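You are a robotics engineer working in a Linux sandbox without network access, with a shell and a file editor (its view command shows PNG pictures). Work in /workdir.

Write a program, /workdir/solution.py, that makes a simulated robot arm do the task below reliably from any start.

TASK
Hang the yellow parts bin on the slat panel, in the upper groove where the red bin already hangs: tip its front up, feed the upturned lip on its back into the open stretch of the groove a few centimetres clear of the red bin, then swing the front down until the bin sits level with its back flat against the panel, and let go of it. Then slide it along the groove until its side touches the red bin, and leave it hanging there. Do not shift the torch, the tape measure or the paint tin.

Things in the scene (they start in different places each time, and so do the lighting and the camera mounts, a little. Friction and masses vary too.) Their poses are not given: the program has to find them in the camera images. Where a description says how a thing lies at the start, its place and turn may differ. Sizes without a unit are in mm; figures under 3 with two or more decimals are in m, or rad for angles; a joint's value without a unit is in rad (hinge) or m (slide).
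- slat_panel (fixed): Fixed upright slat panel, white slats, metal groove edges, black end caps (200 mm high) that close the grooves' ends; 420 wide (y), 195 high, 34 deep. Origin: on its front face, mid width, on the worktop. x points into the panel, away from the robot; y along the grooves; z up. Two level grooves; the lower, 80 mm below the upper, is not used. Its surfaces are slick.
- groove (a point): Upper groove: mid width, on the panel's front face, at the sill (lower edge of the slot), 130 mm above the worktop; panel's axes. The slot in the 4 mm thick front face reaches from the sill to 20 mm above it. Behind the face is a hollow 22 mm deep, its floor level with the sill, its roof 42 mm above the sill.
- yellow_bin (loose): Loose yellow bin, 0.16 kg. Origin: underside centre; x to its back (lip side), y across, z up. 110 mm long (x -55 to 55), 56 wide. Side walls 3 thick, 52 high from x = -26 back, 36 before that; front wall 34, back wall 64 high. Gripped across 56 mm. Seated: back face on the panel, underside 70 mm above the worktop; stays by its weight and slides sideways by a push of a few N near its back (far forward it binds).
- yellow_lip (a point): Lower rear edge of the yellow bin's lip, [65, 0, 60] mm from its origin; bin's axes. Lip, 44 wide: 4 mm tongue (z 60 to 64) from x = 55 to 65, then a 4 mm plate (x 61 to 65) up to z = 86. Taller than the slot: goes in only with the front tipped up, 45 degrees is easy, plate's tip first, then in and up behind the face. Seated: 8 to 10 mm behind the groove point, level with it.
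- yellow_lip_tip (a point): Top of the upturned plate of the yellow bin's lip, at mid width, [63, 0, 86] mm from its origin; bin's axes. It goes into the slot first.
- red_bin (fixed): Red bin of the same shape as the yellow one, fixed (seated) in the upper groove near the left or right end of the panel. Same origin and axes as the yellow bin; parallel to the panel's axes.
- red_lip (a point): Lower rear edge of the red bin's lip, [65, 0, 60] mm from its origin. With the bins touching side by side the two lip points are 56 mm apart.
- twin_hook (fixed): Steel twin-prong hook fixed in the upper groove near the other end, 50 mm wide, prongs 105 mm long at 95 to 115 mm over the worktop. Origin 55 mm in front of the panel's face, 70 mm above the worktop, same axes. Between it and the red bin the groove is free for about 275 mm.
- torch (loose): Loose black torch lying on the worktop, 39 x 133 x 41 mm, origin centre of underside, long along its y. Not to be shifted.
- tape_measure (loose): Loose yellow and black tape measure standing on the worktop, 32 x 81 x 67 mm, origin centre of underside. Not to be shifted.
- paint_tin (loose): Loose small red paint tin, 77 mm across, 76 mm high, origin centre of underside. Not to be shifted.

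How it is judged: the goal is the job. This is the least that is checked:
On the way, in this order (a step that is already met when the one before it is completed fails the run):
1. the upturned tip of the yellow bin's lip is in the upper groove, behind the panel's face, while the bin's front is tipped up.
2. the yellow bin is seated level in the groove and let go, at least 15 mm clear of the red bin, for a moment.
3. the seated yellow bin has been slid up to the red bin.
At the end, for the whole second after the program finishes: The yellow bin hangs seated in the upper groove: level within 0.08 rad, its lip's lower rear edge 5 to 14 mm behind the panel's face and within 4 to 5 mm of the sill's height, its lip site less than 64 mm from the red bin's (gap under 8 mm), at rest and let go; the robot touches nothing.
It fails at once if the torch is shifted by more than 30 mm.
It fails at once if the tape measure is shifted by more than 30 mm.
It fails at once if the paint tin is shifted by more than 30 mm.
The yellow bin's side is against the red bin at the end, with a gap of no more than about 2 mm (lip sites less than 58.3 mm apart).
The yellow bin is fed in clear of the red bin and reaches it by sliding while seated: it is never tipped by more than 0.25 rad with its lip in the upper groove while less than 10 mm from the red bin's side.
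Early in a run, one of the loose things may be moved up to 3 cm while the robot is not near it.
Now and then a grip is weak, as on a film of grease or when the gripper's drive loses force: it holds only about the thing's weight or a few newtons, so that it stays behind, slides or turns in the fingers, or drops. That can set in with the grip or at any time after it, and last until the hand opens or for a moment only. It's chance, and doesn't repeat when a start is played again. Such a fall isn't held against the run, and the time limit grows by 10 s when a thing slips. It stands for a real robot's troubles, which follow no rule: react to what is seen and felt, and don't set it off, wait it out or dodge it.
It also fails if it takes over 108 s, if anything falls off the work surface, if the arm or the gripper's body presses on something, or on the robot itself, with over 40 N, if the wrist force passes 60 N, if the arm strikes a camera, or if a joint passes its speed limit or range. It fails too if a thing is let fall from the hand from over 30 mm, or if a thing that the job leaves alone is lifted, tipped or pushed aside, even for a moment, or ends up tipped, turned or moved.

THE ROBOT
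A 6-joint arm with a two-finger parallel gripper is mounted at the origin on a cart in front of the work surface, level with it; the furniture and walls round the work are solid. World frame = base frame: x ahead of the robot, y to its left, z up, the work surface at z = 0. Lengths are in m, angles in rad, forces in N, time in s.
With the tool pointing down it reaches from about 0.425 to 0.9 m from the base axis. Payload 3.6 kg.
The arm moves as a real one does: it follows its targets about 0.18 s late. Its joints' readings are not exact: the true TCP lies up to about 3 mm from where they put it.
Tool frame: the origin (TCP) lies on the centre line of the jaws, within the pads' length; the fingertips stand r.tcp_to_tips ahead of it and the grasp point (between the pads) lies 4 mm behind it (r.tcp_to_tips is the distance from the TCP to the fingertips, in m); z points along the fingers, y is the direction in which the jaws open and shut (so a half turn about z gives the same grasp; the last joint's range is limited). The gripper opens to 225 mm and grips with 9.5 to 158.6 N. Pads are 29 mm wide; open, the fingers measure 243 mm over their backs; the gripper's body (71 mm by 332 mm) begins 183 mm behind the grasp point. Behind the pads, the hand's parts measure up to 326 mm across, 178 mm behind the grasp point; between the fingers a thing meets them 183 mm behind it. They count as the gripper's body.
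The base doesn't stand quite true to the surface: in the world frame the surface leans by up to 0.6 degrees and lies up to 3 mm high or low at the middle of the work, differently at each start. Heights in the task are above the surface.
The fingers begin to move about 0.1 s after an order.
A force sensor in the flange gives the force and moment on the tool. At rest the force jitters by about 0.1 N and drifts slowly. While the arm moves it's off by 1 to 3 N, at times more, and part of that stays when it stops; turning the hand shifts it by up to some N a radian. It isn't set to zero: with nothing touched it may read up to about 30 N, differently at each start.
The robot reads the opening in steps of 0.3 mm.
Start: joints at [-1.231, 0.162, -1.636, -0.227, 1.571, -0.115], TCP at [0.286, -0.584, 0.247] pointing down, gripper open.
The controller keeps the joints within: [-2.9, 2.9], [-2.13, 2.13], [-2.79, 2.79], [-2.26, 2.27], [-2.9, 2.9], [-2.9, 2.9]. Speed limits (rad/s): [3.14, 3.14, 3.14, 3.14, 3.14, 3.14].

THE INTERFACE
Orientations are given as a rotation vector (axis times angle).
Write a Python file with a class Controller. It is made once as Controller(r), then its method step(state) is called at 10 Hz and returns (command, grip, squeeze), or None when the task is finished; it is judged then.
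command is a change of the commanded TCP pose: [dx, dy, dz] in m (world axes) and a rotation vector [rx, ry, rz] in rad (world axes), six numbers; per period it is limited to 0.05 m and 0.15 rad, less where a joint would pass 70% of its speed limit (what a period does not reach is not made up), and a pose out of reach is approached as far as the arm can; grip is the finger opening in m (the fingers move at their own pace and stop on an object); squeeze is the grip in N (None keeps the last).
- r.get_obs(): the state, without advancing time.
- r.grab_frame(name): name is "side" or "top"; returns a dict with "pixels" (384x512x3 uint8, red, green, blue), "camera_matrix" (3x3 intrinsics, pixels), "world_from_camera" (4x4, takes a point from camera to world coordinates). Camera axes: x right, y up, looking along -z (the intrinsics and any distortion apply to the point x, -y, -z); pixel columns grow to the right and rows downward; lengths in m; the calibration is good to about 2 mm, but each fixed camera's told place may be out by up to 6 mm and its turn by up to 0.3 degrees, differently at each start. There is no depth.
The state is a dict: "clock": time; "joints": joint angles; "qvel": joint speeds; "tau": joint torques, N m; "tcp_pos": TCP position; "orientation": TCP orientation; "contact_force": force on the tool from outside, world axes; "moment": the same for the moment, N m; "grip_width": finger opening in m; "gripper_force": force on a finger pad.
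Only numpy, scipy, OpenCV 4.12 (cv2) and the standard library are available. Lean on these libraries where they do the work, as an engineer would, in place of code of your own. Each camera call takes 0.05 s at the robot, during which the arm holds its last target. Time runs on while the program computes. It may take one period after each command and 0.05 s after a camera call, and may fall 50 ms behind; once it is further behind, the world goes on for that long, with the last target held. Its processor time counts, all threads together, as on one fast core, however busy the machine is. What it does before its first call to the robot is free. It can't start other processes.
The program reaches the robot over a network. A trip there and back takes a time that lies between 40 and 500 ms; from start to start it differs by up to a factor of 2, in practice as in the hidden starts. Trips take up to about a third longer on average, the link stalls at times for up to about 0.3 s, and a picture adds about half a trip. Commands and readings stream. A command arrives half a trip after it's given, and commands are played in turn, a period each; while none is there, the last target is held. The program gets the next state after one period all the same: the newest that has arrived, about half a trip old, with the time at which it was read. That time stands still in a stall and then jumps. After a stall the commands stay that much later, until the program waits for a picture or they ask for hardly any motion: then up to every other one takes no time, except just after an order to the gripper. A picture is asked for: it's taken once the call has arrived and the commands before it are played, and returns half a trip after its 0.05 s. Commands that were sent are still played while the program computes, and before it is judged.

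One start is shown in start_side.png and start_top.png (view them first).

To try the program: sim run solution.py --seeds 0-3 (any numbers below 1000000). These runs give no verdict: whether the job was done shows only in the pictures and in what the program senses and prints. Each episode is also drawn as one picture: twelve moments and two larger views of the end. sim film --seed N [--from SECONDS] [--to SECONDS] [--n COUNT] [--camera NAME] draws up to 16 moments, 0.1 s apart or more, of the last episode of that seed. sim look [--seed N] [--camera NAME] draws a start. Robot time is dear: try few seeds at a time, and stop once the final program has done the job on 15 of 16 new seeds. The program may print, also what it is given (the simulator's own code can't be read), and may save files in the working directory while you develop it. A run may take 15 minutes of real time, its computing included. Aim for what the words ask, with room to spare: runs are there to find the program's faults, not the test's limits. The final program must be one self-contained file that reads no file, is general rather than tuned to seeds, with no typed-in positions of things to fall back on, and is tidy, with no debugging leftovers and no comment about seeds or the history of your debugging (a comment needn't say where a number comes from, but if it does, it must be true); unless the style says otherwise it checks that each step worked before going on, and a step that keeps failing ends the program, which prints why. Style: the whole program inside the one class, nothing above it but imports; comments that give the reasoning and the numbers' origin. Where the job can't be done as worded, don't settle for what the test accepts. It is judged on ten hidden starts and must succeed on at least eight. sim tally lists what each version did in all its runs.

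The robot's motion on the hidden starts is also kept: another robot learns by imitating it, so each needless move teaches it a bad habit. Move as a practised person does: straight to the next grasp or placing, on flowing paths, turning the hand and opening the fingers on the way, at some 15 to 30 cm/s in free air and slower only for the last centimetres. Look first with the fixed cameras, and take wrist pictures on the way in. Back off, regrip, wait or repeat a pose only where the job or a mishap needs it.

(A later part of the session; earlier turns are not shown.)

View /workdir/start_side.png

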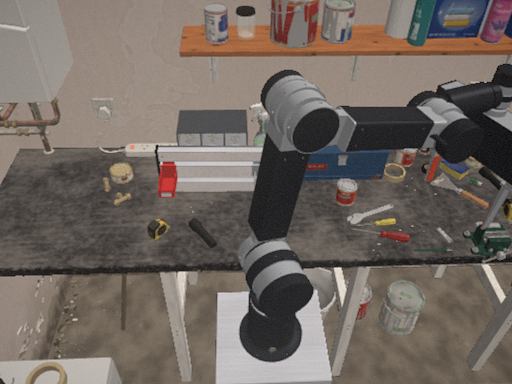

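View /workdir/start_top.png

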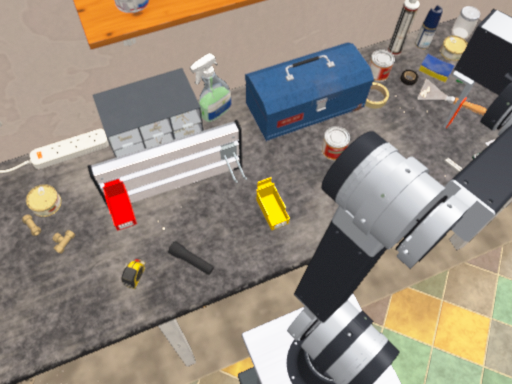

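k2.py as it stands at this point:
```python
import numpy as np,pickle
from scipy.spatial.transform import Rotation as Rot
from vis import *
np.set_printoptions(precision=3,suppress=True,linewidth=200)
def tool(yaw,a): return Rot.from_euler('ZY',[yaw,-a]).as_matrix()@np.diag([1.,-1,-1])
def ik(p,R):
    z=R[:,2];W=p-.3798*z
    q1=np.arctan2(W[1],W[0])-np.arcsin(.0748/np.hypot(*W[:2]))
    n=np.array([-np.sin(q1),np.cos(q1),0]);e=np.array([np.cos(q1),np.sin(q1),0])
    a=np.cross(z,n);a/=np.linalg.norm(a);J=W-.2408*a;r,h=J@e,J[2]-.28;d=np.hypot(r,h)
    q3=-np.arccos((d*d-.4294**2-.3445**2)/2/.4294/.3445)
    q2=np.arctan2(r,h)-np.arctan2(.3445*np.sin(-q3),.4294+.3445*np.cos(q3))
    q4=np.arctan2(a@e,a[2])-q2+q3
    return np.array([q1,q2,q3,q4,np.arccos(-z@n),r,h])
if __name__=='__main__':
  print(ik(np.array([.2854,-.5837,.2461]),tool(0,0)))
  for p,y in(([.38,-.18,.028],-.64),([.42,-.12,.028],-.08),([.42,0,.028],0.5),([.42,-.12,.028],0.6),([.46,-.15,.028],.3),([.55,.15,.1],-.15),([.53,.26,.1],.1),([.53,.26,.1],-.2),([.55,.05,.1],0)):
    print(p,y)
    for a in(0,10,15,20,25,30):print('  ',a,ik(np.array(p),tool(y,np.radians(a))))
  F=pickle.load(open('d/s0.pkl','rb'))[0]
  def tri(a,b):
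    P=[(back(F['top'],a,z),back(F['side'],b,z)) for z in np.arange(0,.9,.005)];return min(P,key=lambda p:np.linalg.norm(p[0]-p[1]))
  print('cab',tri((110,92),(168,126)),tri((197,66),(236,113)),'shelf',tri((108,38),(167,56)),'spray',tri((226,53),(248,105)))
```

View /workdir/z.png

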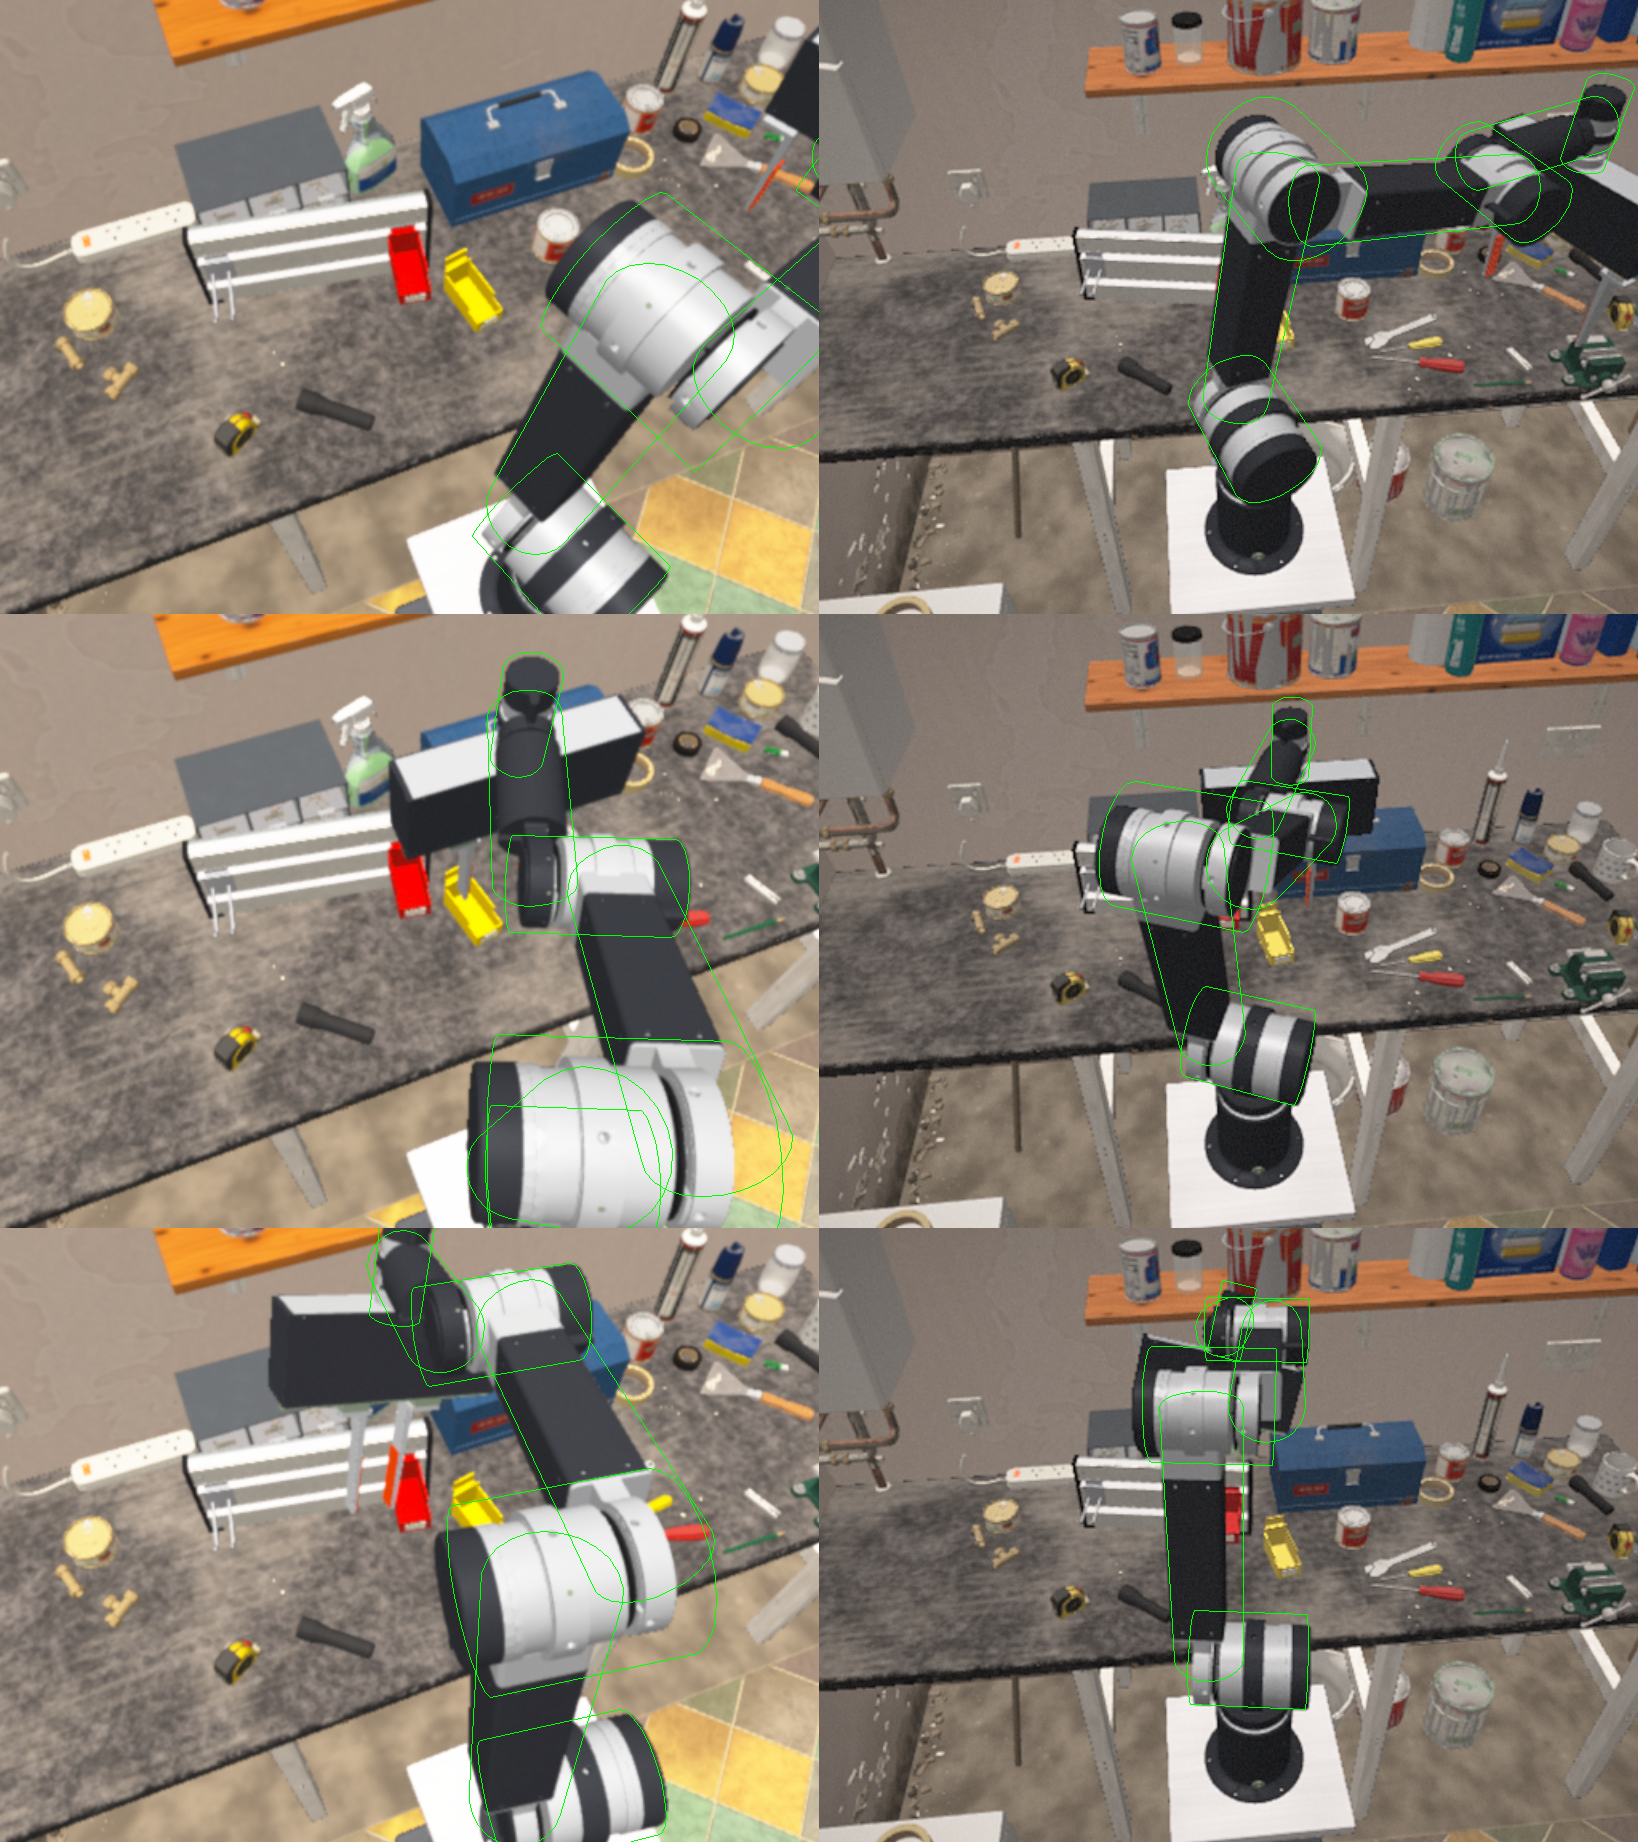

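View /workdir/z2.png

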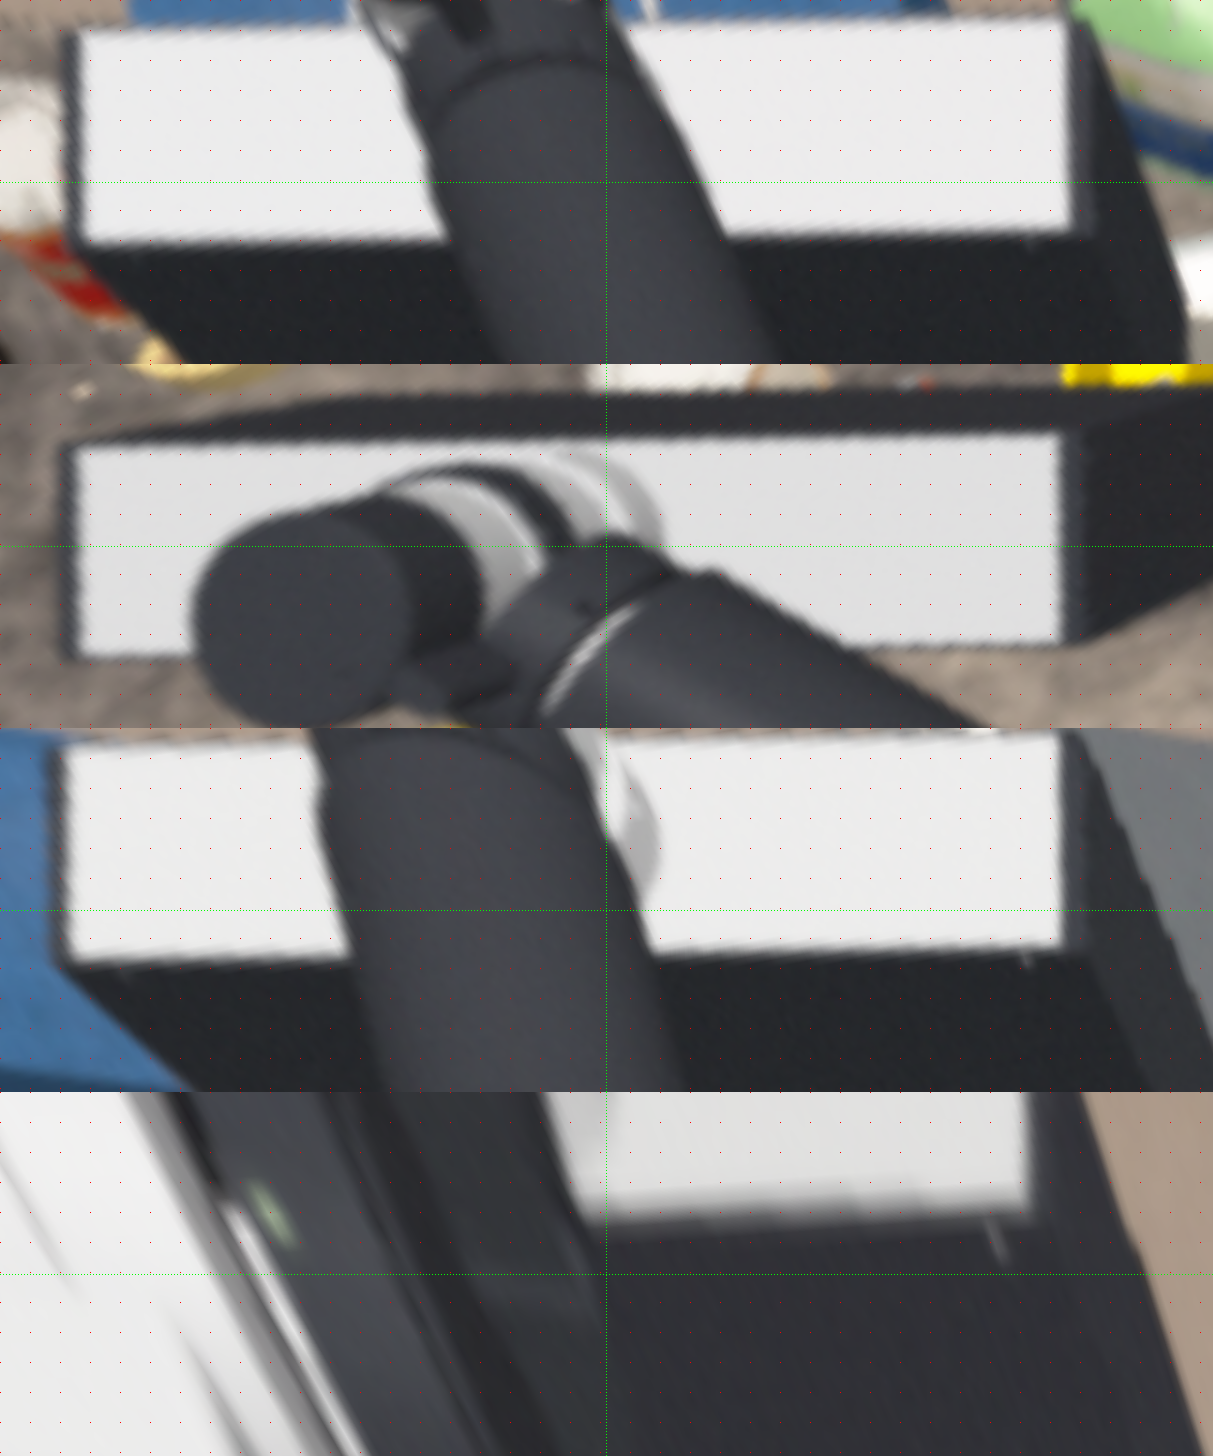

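```bash
cd /workdir; cat > v.py <<'E'
from k2 import *
P=pickle.load(open('L/ex1.pkl','rb'))[1]
obs=[]
def pts(hx,hy,d):
    ys=np.r_[-np.arange(.09,.155,.008),np.arange(.09,.155,.008)];xs=np.arange(-.025,.026,.005)
    A=[(s*hx,y,-d,s,0,0) for s in(-1,1) for y in ys]+[(x,s*hy,-d,0,s,0) for s in(-1,1) for x in xs]
    A=np.array(A);return A[:,:3],A[:,3:]
for i in range(6):
  for k in('top','side'):
    F,st=P[i];f=F[k];R=Rot.from_rotvec(st['orientation']).as_matrix();p,n=pts(.034,.16,.33);g=f['pixels'].min(2).astype(np.float32)
    t=np.arange(-.012,.0121,.0005);uv=proj(f,(p[:,None]+n[:,None]*t[:,None])@R.T+st['tcp_pos']);v=map_coordinates(g,[uv[...,1],uv[...,0]],order=1)
    for j in range(len(p)):
        d=-np.diff(v[j]);m=d.argmax()
        if 8<=m<len(d)-8 and v[j,:m-6].min()>(190 if k=='top' else 150) and v[j,m+8]<130:
            w=np.maximum(d[m-6:m+7],0);e=w@(t[m-6:m+7]+.00025)/w.sum();obs.append((i,k,j,proj(f,(p[j]+n[j]*e)@R.T+st['tcp_pos'])))
print(len(obs),sum(o[1]=='side' for o in obs))
def res(x):
    p,n=pts(*x[:3]);r=[]
    for i,k,j,uv in obs:
        F,st=P[i];f=dict(F[k]);c=x[3:9] if k=='top' else x[9:15];T=f['world_from_camera'].copy();T[:3,3]+=c[:3];T[:3,:3]=Rot.from_rotvec(c[3:]).as_matrix()@T[:3,:3];f['world_from_camera']=T
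        R=Rot.from_rotvec(st['orientation']).as_matrix();a=proj(f,p[j]@R.T+st['tcp_pos']);b=proj(f,(p[j]+.001*np.cross(n[j],[0,0,1]))@R.T+st['tcp_pos'])-a
        r.append(((uv-a)@[b[1],-b[0]])/np.linalg.norm(b))
    return np.r_[r,x[3:]/.003*.5]
s=least_squares(res,np.r_[.034,.16,.33,np.zeros(12)],loss='soft_l1',f_scale=.3,x_scale=.001);print(s.x*1e3,np.std(s.fun))
out=[]
for i in(0,4,8,10):
  for k in('top','side'):
    f=pickle.load(open(f'd/s{i}.pkl','rb'))[0][k];y=find(f,'y',0)[0];T=pose([*y[:2],0],[0,0,y[2]])
    Z,Y=np.meshgrid(np.arange(.05,-.01,-.00025),np.arange(.04,-.04,-.00025),indexing='ij')
    uv=proj(f,np.stack([0*Z-.055,Y,Z],-1)@T[:3,:3].T+T[:3,3]).astype(np.float32)
    im=cv2.remap(f['pixels'][:,:,::-1].copy(),uv[...,0],uv[...,1],cv2.INTER_LINEAR);im[::40,::4]=(0,0,255);im[::4,::40]=(0,0,255);out.append(im)
cv2.imwrite('z.png',np.vstack([np.hstack(out[::2]),np.hstack(out[1::2])]))
E
python3 v.py
```

View /workdir/z.png

```text
292 36
[ 33.848 158.844 326.229  -8.028  -3.688  -1.013   0.376  -1.167   9.     -0.321  -0.215   0.792  -5.854  -0.202   0.227] 0.4764353035469765
```

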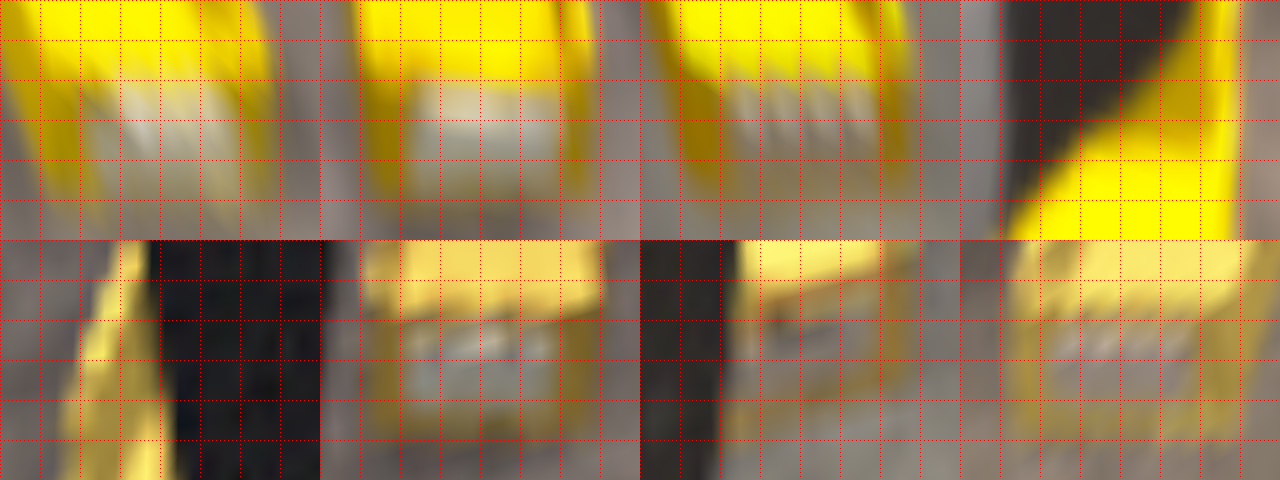

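```bash
cd /workdir; cat > p_head.py <<'E'
import itertools

import cv2
import numpy as np
from scipy.interpolate import BSpline
from scipy.ndimage import map_coordinates
from scipy.optimize import least_squares
from scipy.spatial.transform import Rotation


class Controller:
    class Failure(Exception):
        """A step that cannot be done; it ends the program."""

    # Arm: link lengths fitted to logged joint angles and TCP poses.
    SHOULDER_Z, UPPER_ARM, FOREARM = 0.28, 0.4294, 0.3445
    SIDE_OFFSET, WRIST_LINK, TOOL_LENGTH = 0.0748, 0.2408, 0.3798
    # Half sizes of the white plate on top of the hand and its distance behind the TCP,
    # measured in the pictures.
    PLATE = (0.034, 0.159, 0.326)

    # The bin as boxes [x0, x1, y0, y1, z0, z1], from the task's drawing: floor, front, back,
    # four side pieces, tongue, plate. The last is the white label, sized from the pictures.
    BIN = np.array([
        [-52, 52, -25, 25, 0, 3], [-55, -52, -25, 25, 0, 34], [52, 55, -25, 25, 0, 64],
        [-26, 55, 25, 28, 0, 52], [-55, -26, 25, 28, 0, 36],
        [-26, 55, -28, -25, 0, 52], [-55, -26, -28, -25, 0, 36],
        [55, 65, -22, 22, 60, 64], [61, 65, -22, 22, 64, 86],
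        [-55.5, -55, -19, 19, 7, 27]]).reshape(-1, 3, 2) / 1000
    LIP_PLATE, LABEL = 8, 9
    # For each axis, the corners (in the order of `corners`) of a box's low and high face.
    FACES = np.array([[[0, 1, 3, 2], [4, 5, 7, 6]], [[0, 1, 5, 4], [2, 3, 7, 6]],
                      [[0, 2, 6, 4], [1, 3, 7, 5]]])
E
cat > p_geo.py <<'E'

    # ------------------------------------------------------------------ geometry

    @staticmethod
    def frame(position, yaw=0.0, tip=0.0):
        """4x4 pose, turned by yaw about z and with its -x end tipped up by tip."""
        c, s, ct, st = np.cos(yaw), np.sin(yaw), np.cos(tip), np.sin(tip)
        x, y, z = position
        return np.array([[c * ct, -s, c * st, x], [s * ct, c, s * st, y],
                         [-st, 0, ct, z], [0, 0, 0, 1]])

    @staticmethod
    def to_world(pose, points):
        return np.asarray(points) @ pose[:3, :3].T + pose[:3, 3]

    @staticmethod
    def to_local(pose, points):
        return (np.asarray(points) - pose[:3, 3]) @ pose[:3, :3]

    @staticmethod
    def corners(box):
        return np.array(list(itertools.product(*box)))

    @staticmethod
    def tool_rotation(hand):
        return Rotation.from_euler("ZYX", np.stack(np.broadcast_arrays(
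            hand[..., 3], -hand[..., 4], np.pi), -1))

    def arm_cylinders(self, joints):
        """(end, end, radius) of the arm's links and joint housings, sized from the pictures."""
        out = np.array([np.cos(joints[0]), np.sin(joints[0]), 0])
        left, up = np.array([-out[1], out[0], 0]), np.array([0, 0, 1.0])
        slopes = np.cumsum([joints[1], -joints[2], joints[3]])[:, None]
        lengths = np.array([[self.UPPER_ARM], [self.FOREARM], [self.WRIST_LINK]])
        shoulder = self.SHOULDER_Z * up
        elbow, knuckle, wrist = shoulder + np.cumsum(
            lengths * (out * np.sin(slopes) + up * np.cos(slopes)), 0)
        return [(a + i * left, b + j * left, radius) for a, i, b, j, radius in (
            (shoulder, -0.08, shoulder, 0.1, 0.075), (shoulder, 0.08, elbow, 0.08, 0.055),
            (elbow, -0.02, elbow, 0.15, 0.067), (elbow, -0.01, knuckle, -0.01, 0.05),
            (knuckle, -0.07, knuckle, 0.098, 0.05), (knuckle, 0.075, wrist, 0.075, 0.043))]

    # ------------------------------------------------------------------ seeing

    @staticmethod
    def project(view, points):
        camera = view["world_from_camera"]
        local = (np.asarray(points) - camera[:3, 3]) @ camera[:3, :3] * [1, -1, -1]
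        pixel = local @ view["camera_matrix"].T
        return pixel[..., :2] / pixel[..., 2:]

    @staticmethod
    def unproject(view, pixel, height):
        camera = view["world_from_camera"]
        ray = camera[:3, :3] @ (np.linalg.solve(view["camera_matrix"], [*pixel, 1]) * [1, -1, -1])
        return camera[:3, 3] + ray * (height - camera[2, 3]) / ray[2]

    def sample(self, view, image, points):
        pixel = self.project(view, points)
        return map_coordinates(image, [pixel[..., 1], pixel[..., 0]], order=1, mode="nearest")

    def make_view(self, view, state):
        """Add to a camera frame its colour maps and a mask of what the robot does not hide."""
        view = dict(view)
        view["tool"] = self.frame(state["tcp_pos"])
        view["tool"][:3, :3] = Rotation.from_rotvec(state["orientation"]).as_matrix()
        red, green, blue = cv2.split(view["pixels"].astype(np.float32))
        view["yellow"] = np.minimum(red, green) - blue
        view["red"] = red - np.maximum(green, blue)
        view["grey"] = (red + green + blue) / 3
        solids = [self.to_world(view["tool"], self.corners(
            [(-0.036, 0.036), (-0.168, 0.168), (-self.PLATE[2], -0.18)]))]
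        angle = np.linspace(0, 2 * np.pi, 16, endpoint=False)[:, None]
        for a, b, radius in self.arm_cylinders(state["joints"]):
            _, u, v = np.linalg.svd((b - a)[None])[2]
            ring = radius * (u * np.cos(angle) + v * np.sin(angle))
            solids.append(np.r_[a + ring, b + ring])
        view["seen"] = np.ones(red.shape, np.float32)
        for solid in solids:
            outline = cv2.convexHull(np.round(self.project(view, solid)).astype(np.int32))
            cv2.fillConvexPoly(view["seen"], outline, 0)
        return view

    def true_camera(self, view):
        """Correct the top camera's told pose by where it sees the hand's white plate."""
        half_x, half_y, depth = self.PLATE
        edge = np.array(
            [(s * half_x, e * y, -depth, s, 0, 0) for s in (-1, 1) for e in (-1, 1)
             for y in np.arange(0.09, 0.15, 0.008)]
            + [(x, s * half_y, -depth, 0, s, 0) for s in (-1, 1)
               for x in np.arange(-0.02, 0.021, 0.004)])
        offsets = np.linspace(-0.02, 0.02, 81)
        lines = self.to_world(view["tool"], edge[:, None, :3] + edge[:, None, 3:] * offsets[:, None])
        levels = self.sample(view, view["pixels"].min(2).astype(np.float32), lines)
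        used, found = [], []
        for i, level in enumerate(levels):
            # The edge is the first fall from the plate's white to well below it.
            white = level[:5].min()
            fall = int(np.argmax(level < 0.7 * white))
            if white > 150 and 8 <= fall < len(level) - 8 and level[fall + 7] < 0.6 * white:
                slope = np.maximum(-np.diff(level[fall - 7:fall + 8]), 0)
                used.append(i)
                found.append(np.average(lines[i, fall - 7:fall + 7] + lines[i, fall - 6:fall + 8],
                                        0, slope) / 2)
        edge = edge[used]
        if min(np.count_nonzero(edge[:, 3]), np.count_nonzero(edge[:, 4])) < 6:
            return None
        pixels = self.project(view, found)
        points = self.to_world(view["tool"], edge[:, :3])
        tangents = np.cross(edge[:, 3:], [0, 0, 0.001]) @ view["tool"][:3, :3].T
        along = self.project(view, points + tangents) - self.project(view, points)
        across = along[:, ::-1] * [1, -1] / np.linalg.norm(along, axis=1)[:, None]
        # Unknowns, in standard deviations (about half of the stated limits): the camera's
        # place and turn, and the turn of the hand about the vertical.
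        centre = points.mean(0)

        def moved(x):
            camera = view["world_from_camera"].copy()
            camera[:3, 3] += 0.003 * x[:3]
            camera[:3, :3] = Rotation.from_rotvec(0.0026 * x[3:6]).as_matrix() @ camera[:3, :3]
            return camera

        def misfit(x):
            turned = points + np.cross([0, 0, 0.004 * x[6]], points - centre)
            error = self.project({**view, "world_from_camera": moved(x)}, turned) - pixels
            return np.r_[np.sum(error * across, 1) / 0.7, x]

        return moved(least_squares(misfit, np.zeros(7), loss="soft_l1", max_nfev=12).x)

    def window(self, view, pose, margin):
        """The part of the picture round a bin, as a pair of slices."""
        pixels = self.project(view, self.to_world(pose, self.corners(
            [(-0.055, 0.065), (-0.028, 0.028), (0, 0.086)])))
        low = np.clip(pixels.min(0).astype(int) - margin, 0, [500, 372])
        high = np.clip(pixels.max(0).astype(int) + margin, 12, [512, 384])
        return slice(low[1], high[1]), slice(low[0], high[0])

    def draw_bin(self, view, pose, window, hung, fine=4):
        """How much of each pixel shows a face across the bin's x, y and z axis."""
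        rows, columns = window
        size = (columns.stop - columns.start, rows.stop - rows.start)
        eye = self.to_local(pose, view["world_from_camera"][:3, 3])
        pixels = self.project(view, self.to_world(pose, self.bin_corners))
        grid = np.round(((pixels - [columns.start, rows.start] + 0.5) * fine - 0.5) * 16)
        grid = grid.astype(np.int32)
        distance = np.maximum(0, np.maximum(self.BIN[:, :, 0] - eye, eye - self.BIN[:, :, 1]))
        image = np.zeros((size[1] * fine, size[0] * fine, 3), np.uint8)
        order = np.lexsort((-distance[:-1, 2], -distance[:-1, 0], -distance[:-1, 1]))
        for i in [*order, *[self.LABEL] * int(eye[0] < 0)]:  # far boxes first
            if hung and i == self.LIP_PLATE:  # it is behind the panel's face
                continue
            for axis in np.flatnonzero(distance[i]):
                colour = [255 * int(k == axis and i != self.LABEL) for k in range(3)]
                face = self.FACES[axis, int(eye[axis] > self.BIN[i, axis, 1])]
                cv2.fillConvexPoly(image, grid[i, face], colour, cv2.LINE_8, 4)
        image = cv2.resize(image, size, interpolation=cv2.INTER_AREA).astype(np.float32) / 255
        return cv2.GaussianBlur(image, (3, 3), 0.55)

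    def fit_bin(self, view, colour, pose_of, start, steps, hung=False):
        """Match the drawn bin to the picture over the parameters of pose_of.

        Returns the parameters, the share of the bin that is in sight, and the share of that
        part and of the colour round it on which drawing and picture agree.
        """
        window = self.window(view, pose_of(start), 6)
        image, seen = view[colour][window].ravel(), view["seen"][window].ravel()
        x, weight = np.array(start, float), seen

        def draw(parameters):
            return self.draw_bin(view, pose_of(parameters), window, hung).reshape(-1, 3)

        # Gauss-Newton with the three faces' shades and the background as linear unknowns.
        # Outliers (fingers, the hook's prongs) are weighted down, at first gently.
        for tolerance in (80, 80, 60, 60, 40, 25, 25, 25):
            basis = np.c_[draw(x), np.ones(len(image))]
            shades = np.linalg.lstsq(basis * weight[:, None], image * weight, rcond=1e-3)[0]
            error = image - basis @ shades
            weight = seen / np.hypot(1, error / tolerance)
            slopes = np.stack([(draw(x + s) - draw(x - s)) @ shades[:3] / 2
                               for s in np.diag(steps)], 1)
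            change = np.linalg.lstsq(np.c_[slopes, basis] * weight[:, None], error * weight,
                                     rcond=1e-6)[0]
            x += np.clip(change[:len(x)], -4, 4) * steps
        drawn, coloured = draw(x).sum(1) > 0.5, image > 45
        agreed = seen @ (drawn & coloured) / max(seen @ (drawn | coloured), 1)
        return x, seen @ drawn / max(drawn.sum(), 1), agreed

    def blobs(self, view, colour, height):
        """Places of the patches of a colour on the part of the worktop in reach, largest first."""
        mask = (view[colour] > 50) & (view[colour] > 0.6 * view["grey"]) & (view["seen"] > 0)
        _, _, stats, centres = cv2.connectedComponentsWithStats(mask.astype(np.uint8))
        places = [self.unproject(view, centres[i], height)
                  for i in 1 + np.argsort(-stats[1:, cv2.CC_STAT_AREA])
                  if stats[i, cv2.CC_STAT_AREA] >= 25]
        return [p for p in places if 0.25 < p[0] < 0.72 and -0.35 < p[1] < 0.52]

    def find_bin(self, view, colour, height):
        """[x, y, yaw] of an upright bin whose underside is at this height, or None."""
        hung = height > 0
        for place in self.blobs(view, colour, height + 0.03)[:2]:
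            place[2] = height
            wide = self.window(view, self.frame(place), 32)
            tight = self.window(view, self.frame(place), 14)
            seen = view["seen"][wide]
            image = np.clip(view[colour][wide] / view[colour][tight].max(), 0, 1) * seen
            tries = []
            for yaw in np.arange(-0.4, 0.5, 0.2) if hung else np.arange(-3.0, 3.2, 0.2):
                # Upright faces show about 0.55 of the colour of the level ones.
                shape = self.draw_bin(view, self.frame(place, yaw), tight, hung, 2) @ np.float32(
                    [0.55, 0.55, 1])
                cost = (cv2.matchTemplate(seen, shape ** 2, cv2.TM_CCORR)
                        - 2 * cv2.matchTemplate(image, shape, cv2.TM_CCORR))
                least, _, shift, _ = cv2.minMaxLoc(cost)
                tries.append((least, yaw, shift))
            _, yaw, shift = min(tries)
            shift = np.add(shift, [wide[1].start - tight[1].start, wide[0].start - tight[0].start])
            x, y, _ = self.unproject(view, self.project(view, place) + shift, height)
            found, in_sight, agreed = self.fit_bin(
                view, colour, lambda p: self.frame([p[0], p[1], height], p[2]), [x, y, yaw],
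                np.array([0.001, 0.001, 0.02]), hung)
            self.note("find", colour, found, in_sight, agreed)
            if in_sight > 0.45 and agreed > 0.7:
                return found
        return None

    def find_panel(self, view):
        """Set the panel's frame (on its face, on the worktop, behind the red bin's middle)
        and the side of the red bin on which the groove is free."""
        red = self.find_bin(view, "red", 0.07)
        if red is None:
            raise self.Failure("the red bin is not to be seen")

        def grey(depth, yaw, along, heights):
            points = np.stack(np.broadcast_arrays(depth, along[:, None], heights), -1)
            return self.sample(view, view["grey"], self.to_world(
                self.frame([red[0], red[1], 0], yaw), points))

        def contrast(side, yaw):
            # The two slots show as bright bands (their lit floors) between darker slats.
            level = grey(0.055, yaw, side * stretch, np.array([0.06, 0.14, 0.1, 0.17]))
            return np.mean(level[:, :2].min(1) - level[:, 2:].max(1))

        stretch = np.arange(0.07, 0.27, 0.003)
        best, side, yaw = max((contrast(s, a), s, a) for s in (-1, 1)
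                              for a in red[2] + np.arange(-0.08, 0.081, 0.01))
        if best < 20:
            raise self.Failure("the panel's grooves are not to be seen")
        # The bands' four edges give the face's place and direction to a fraction of a pixel.
        depth, rise = 0.055, np.linspace(-0.009, 0.009, 37)
        eye = self.to_local(self.frame([red[0], red[1], 0.1], yaw), view["world_from_camera"][:3, 3])
        for _ in range(3):
            offsets = []
            for height, sign in ((0.05, 1), (0.07, -1), (0.13, 1), (0.15, -1)):
                slope = sign * np.diff(grey(depth, yaw, side * stretch, height + rise), axis=1)
                weight = np.maximum(slope, 1e-3) ** 2
                offsets.append(weight @ (rise[1:] + rise[:-1]) / 2 / weight.sum(1))
            turn, shift = np.polyfit(side * stretch, np.mean(offsets, 0) * (depth - eye[0]) / eye[2], 1)
            depth, yaw = depth + shift, yaw - turn
        self.side, self.panel_yaw = side, yaw
        self.panel = self.frame(self.to_world(self.frame([red[0], red[1], 0], yaw), [depth, 0, 0]), yaw)

    def find_clutter(self, view, bin_place):
        """Note the torch and the tape measure, if in sight, as boxes to keep clear of."""
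        for place in self.blobs(view, "yellow", 0.04):
            if np.hypot(*(place[:2] - bin_place[:2])) > 0.09 and self.to_local(self.panel, place)[0] < 0:
                self.clutter["tape"] = (self.frame([place[0], place[1], 0]),
                                        [(-0.055, 0.055), (-0.055, 0.055), (0, 0.067)])
                if place[1] > bin_place[1]:  # the panel's side of the bin is the one that matters
                    break
        # The torch is the bar that is darkest against both its flanks, in a plan of the
        # worktop in front of the panel with 4 mm cells.
        x, y = np.meshgrid(np.arange(0.24, 0.62, 0.004), np.arange(-0.15, 0.45, 0.004), indexing="ij")
        points = np.stack([x, y, np.full_like(x, 0.02)], -1)
        plan = np.log(self.sample(view, view["grey"], points) + 10)
        valid = (self.sample(view, view["seen"], points) > 0.5) & (
            self.to_local(self.panel, points)[..., 0] < -0.01)
        plan[~valid] = np.median(plan[valid])
        u, v = np.mgrid[-16:17, -16:17] * 0.004
        tries = []
        for yaw in np.arange(0, np.pi, np.pi / 12):
            along, across = u * np.cos(yaw) + v * np.sin(yaw), v * np.cos(yaw) - u * np.sin(yaw)
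            bars = [(abs(along) < 0.058) & (abs(across - k) < 0.009) for k in (0, -0.028, 0.028)]
            middle, *flanks = [cv2.filter2D(plan, -1, bar / bar.sum()) for bar in bars]
            score = np.minimum(*flanks) - middle
            tries.append((score.max(), yaw, score.argmax()))
        score, yaw, cell = max(tries)
        self.note("torch", score, x.flat[cell], y.flat[cell], yaw)
        if score > 0.25:
            self.clutter["torch"] = (self.frame([x.flat[cell], y.flat[cell], 0], yaw),
                                     [(-0.072, 0.072), (-0.025, 0.025), (0, 0.041)])
E
cat > t1.py <<'E'
exec(open('p_head.py').read()+open('p_geo.py').read())
import pickle,time
np.set_printoptions(precision=3,suppress=True,linewidth=200)
c=Controller();c.bin_corners=np.array([c.corners(b) for b in c.BIN]);N=[];c.note=lambda *a:N.append(a)
out=[];S=[]
for i in range(36):
    F,st=pickle.load(open(f'd/s{i}.pkl','rb'));N.clear();t=time.time();c.clutter={}
    v=c.make_view(F['top'],st);c.find_panel(v);y=c.find_bin(v,'yellow',0);vs=c.make_view(F['side'],st)
    if y is None:y=c.find_bin(vs,'yellow',0)
    c.find_clutter(v,y);t=time.time()-t
    yl=c.to_local(c.panel,[*y[:2],0])
    tin=[p for p in c.blobs(vs,'red',.03) if p[1]<-.2 and p[0]>.42]
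    tl=c.to_local(c.frame([*y[:2],0],y[2]),tin[0]+[.03,0,0])[:2] if tin else None
    print(i,c.panel[:2,3],round(c.panel_yaw,2),c.side,'y',y,'loc',yl[:2]*[1,c.side],'tin',tl,[(round(float(n[3]),2),round(float(n[4]),2)) for n in N if n[0]=='find'],np.array(N[-1][1:2]),round(t,2))
    S.append((c.panel,c.panel_yaw,c.side,y,dict(c.clutter)))
    im=cv2.resize(F['top']['pixels'][:,:,::-1],None,fx=1.5,fy=1.5);s=c.side
    for T,b in [*c.clutter.values(),(c.panel,[(-.11,0),(s*.303,s*.353),(.095,.115)]),(c.panel,[(0,.034),(-s*.045,s*.375),(.195,.2)])]:
        cv2.polylines(im,[cv2.convexHull((c.project(v,c.to_world(T,c.corners(b)))*1.5).astype(np.int32))],True,(0,255,0))
    out.append(im[150:460,100:520])
pickle.dump(S,open('L/scenes.pkl','wb'))
cv2.imwrite('z.png',np.vstack([np.hstack(out[12+i*4:16+i*4]) for i in range(6)]))
for F,st in pickle.load(open('L/ex1.pkl','rb'))[1]:
    v=c.make_view(F['top'],st);t=time.time();T=c.true_camera(v);t=time.time()-t
    if T is not None: print(c.unproject({**v,'world_from_camera':T},c.project(v,[.5,0,0]),0)*1e3,t)
E
python3 t1.py
```

View /workdir/z.png

```text
0 [ 0.62  -0.019] -0.18 1 y [ 0.508 -0.112  0.17 ] loc [-0.093 -0.112] tin [ 0.012 -0.185] [(1.0, 0.95), (1.0, 0.94)] [0.486] 0.16
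1 [0.647 0.058] 0.16 1 y [ 0.493 -0.097 -0.045] loc [-0.176 -0.129] tin [ 0.126 -0.242] [(1.0, 0.95), (1.0, 0.95)] [0.594] 0.14
2 [0.621 0.002] -0.15 1 y [ 0.457 -0.147  0.299] loc [-0.139 -0.173] tin None [(1.0, 0.94), (1.0, 0.94)] [0.571] 0.13
3 [0.594 0.377] -0.09 -1 y [ 0.471 -0.108 -0.292] loc [-0.081  0.494] tin [ 0.124 -0.166] [(1.0, 0.94), (1.0, 0.94)] [0.452] 0.13
4 [ 0.626 -0.044] 0.03 1 y [ 0.52  -0.166 -0.312] loc [-0.11  -0.119] tin [ 0.107 -0.151] [(1.0, 0.94), (1.0, 0.94)] [0.492] 0.13
5 [0.603 0.059] -0.15 1 y [ 0.515 -0.073  0.588] loc [-0.067 -0.144] tin [-0.09  -0.242] [(1.0, 0.95), (1.0, 0.94)] [0.519] 0.13
6 [0.584 0.38 ] -0.04 -1 y [ 0.457 -0.011 -0.149] loc [-0.111  0.395] tin [ 0.097 -0.221] [(1.0, 0.94), (1.0, 0.94)] [0.402] 0.13
7 [0.626 0.029] -0.1 1 y [ 0.541 -0.226  0.106] loc [-0.059 -0.262] tin [ 0.049 -0.093] [(1.0, 0.95), (0.98, 0.95)] [0.422] 0.13
8 [0.585 0.357] 0.1 -1 y [ 0.423 -0.119 -0.076] loc [-0.21   0.457] tin [ 0.155 -0.209] [(1.0, 0.93), (1.0, 0.94)] [0.47] 0.15
9 [0.64 0.31] 0.1 -1 y [ 0.548 -0.154 -0.498] loc [-0.138  0.452] tin [ 0.101 -0.147] [(1.0, 0.93), (1.0, 0.92)] [0.507] 0.13
10 [ 0.632 -0.02 ] -0.13 1 y [ 0.383 -0.186 -0.642] loc [-0.224 -0.197] tin [0.223 0.002] [(1.0, 0.94), (0.45, 0.91)] [0.413] 0.14
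11 [0.635 0.33 ] -0.17 -1 y [ 0.496 -0.119  0.28 ] loc [-0.062  0.467] tin None [(1.0, 0.94), (1.0, 0.95)] [0.745] 0.13
12 [0.604 0.35 ] 0.14 -1 y [ 0.423 -0.075 -0.348] loc [-0.238  0.396] tin [ 0.229 -0.205] [(1.0, 0.93), (1.0, 0.94)] [0.559] 0.13
13 [ 0.556 -0.027] -0.12 1 y [ 0.388 -0.239 -0.104] loc [-0.142 -0.23 ] tin [ 0.203 -0.087] [(1.0, 0.94), (1.0, 0.18), (1.0, 0.88)] [0.459] 0.19
14 [0.648 0.032] -0.09 1 y [ 0.484 -0.09  -0.232] loc [-0.152 -0.136] tin None [(1.0, 0.95), (1.0, 0.93)] [0.462] 0.14
15 [0.634 0.231] -0.17 -1 y [ 0.424 -0.21  -0.182] loc [-0.132  0.471] tin [ 0.121 -0.08 ] [(1.0, 0.95), (0.11, 0.6), (1.0, 0.12), (1.0, 0.92)] [0.358] 0.26
16 [0.653 0.296] -0.06 -1 y [ 0.483 -0.162  0.021] loc [-0.144  0.466] tin [ 0.117 -0.182] [(1.0, 0.95), (1.0, 0.94)] [0.517] 0.14
17 [0.629 0.054] -0.05 1 y [ 0.537 -0.178  0.277] loc [-0.08  -0.236] tin [ 0.011 -0.153] [(1.0, 0.93), (1.0, 0.94)] [0.745] 0.13
18 [0.598 0.295] -0.15 -1 y [ 0.423 -0.064  0.439] loc [-0.118  0.382] tin [ 0.045 -0.172] [(1.0, 0.93), (1.0, 0.94)] [0.445] 0.13
19 [0.63  0.362] -0.16 -1 y [ 0.463 -0.022  0.416] loc [-0.103  0.406] tin [-0.024 -0.303] [(1.0, 0.93), (1.0, 0.94)] [0.584] 0.13
20 [0.601 0.325] 0.06 -1 y [ 0.51  -0.205 -0.304] loc [-0.12   0.525] tin [ 0.089 -0.087] [(1.0, 0.92), (1.0, 0.93)] [0.431] 0.14
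21 [0.581 0.201] 0.02 -1 y [ 0.482 -0.165  0.444] loc [-0.104  0.364] tin None [(1.0, 0.95), (1.0, 0.9)] [0.515] 0.14
22 [0.681 0.34 ] -0.15 -1 y [ 0.517 -0.097 -0.146] loc [-0.098  0.457] tin [ 0.086 -0.233] [(1.0, 0.94), (1.0, 0.93)] [0.472] 0.13
23 [0.604 0.033] -0.14 1 y [ 0.493 -0.094  0.205] loc [-0.091 -0.141] tin [ 0.012 -0.255] [(1.0, 0.93), (1.0, 0.93)] [0.438] 0.13
24 [ 0.627 -0.   ] -0.0 1 y [ 0.537 -0.139 -0.227] loc [-0.09  -0.139] tin [ 0.08  -0.164] [(1.0, 0.93), (1.0, 0.93)] [0.634] 0.14
25 [0.594 0.055] -0.04 1 y [ 0.504 -0.124 -0.08 ] loc [-0.083 -0.182] tin [ 0.102 -0.16 ] [(1.0, 0.95), (1.0, 0.93)] [0.576] 0.14
26 [0.585 0.282] 0.07 -1 y [ 0.481 -0.071 -0.011] loc [-0.13   0.345] tin [ 0.097 -0.273] [(1.0, 0.94), (1.0, 0.93)] [0.551] 0.13
27 [ 0.59  -0.024] -0.06 1 y [ 0.455 -0.135  0.111] loc [-0.128 -0.119] tin None [(1.0, 0.95), (1.0, 0.94)] [0.524] 0.15
28 [0.625 0.04 ] -0.17 1 y [ 0.53  -0.182 -0.268] loc [-0.058 -0.235] tin [ 0.074 -0.154] [(1.0, 0.95), (1.0, 0.93)] [0.499] 0.14
29 [0.607 0.039] -0.07 1 y [ 0.525 -0.231  0.127] loc [-0.062 -0.275] tin [ 0.053 -0.116] [(1.0, 0.95), (0.98, 0.94)] [0.62] 0.13
30 [0.514 0.23 ] 0.04 -1 y [ 0.422 -0.036  0.431] loc [-0.102  0.263] tin [-0.025 -0.222] [(1.0, 0.92), (1.0, 0.95)] [0.652] 0.14
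31 [ 0.655 -0.04 ] -0.01 1 y [ 0.482 -0.128 -0.257] loc [-0.171 -0.091] tin [ 0.139 -0.157] [(1.0, 0.94), (1.0, 0.92)] [0.519] 0.14
32 [0.617 0.319] -0.07 -1 y [ 0.493 -0.154 -0.272] loc [-0.092  0.48 ] tin None [(1.0, 0.94), (1.0, 0.93)] [0.474] 0.13
33 [0.581 0.36 ] 0.06 -1 y [ 0.475 -0.107  0.159] loc [-0.132  0.46 ] tin [ 0.08  -0.227] [(1.0, 0.94), (1.0, 0.94)] [0.347] 0.15
34 [ 0.602 -0.024] -0.09 1 y [ 0.508 -0.162  0.54 ] loc [-0.081 -0.146] tin None [(1.0, 0.94), (1.0, 0.94)] [0.476] 0.14
35 [0.608 0.313] 0.16 -1 y [ 0.519 -0.245 -0.578] loc [-0.175  0.537] tin [0.183 0.114] [(1.0, 0.94), (0.9, 0.94)] [0.365] 0.13
[494.206   1.274   0.   ] 0.019735097885131836
[494.852   2.044   0.   ] 0.014584064483642578
[494.908   1.073   0.   ] 0.012360095977783203
[494.297   1.786   0.   ] 0.010987043380737305
[494.73    1.004   0.   ] 0.01160573959350586
[494.6    1.02   0.  ] 0.012053966522216797
[494.636   2.852   0.   ] 0.010256052017211914
```

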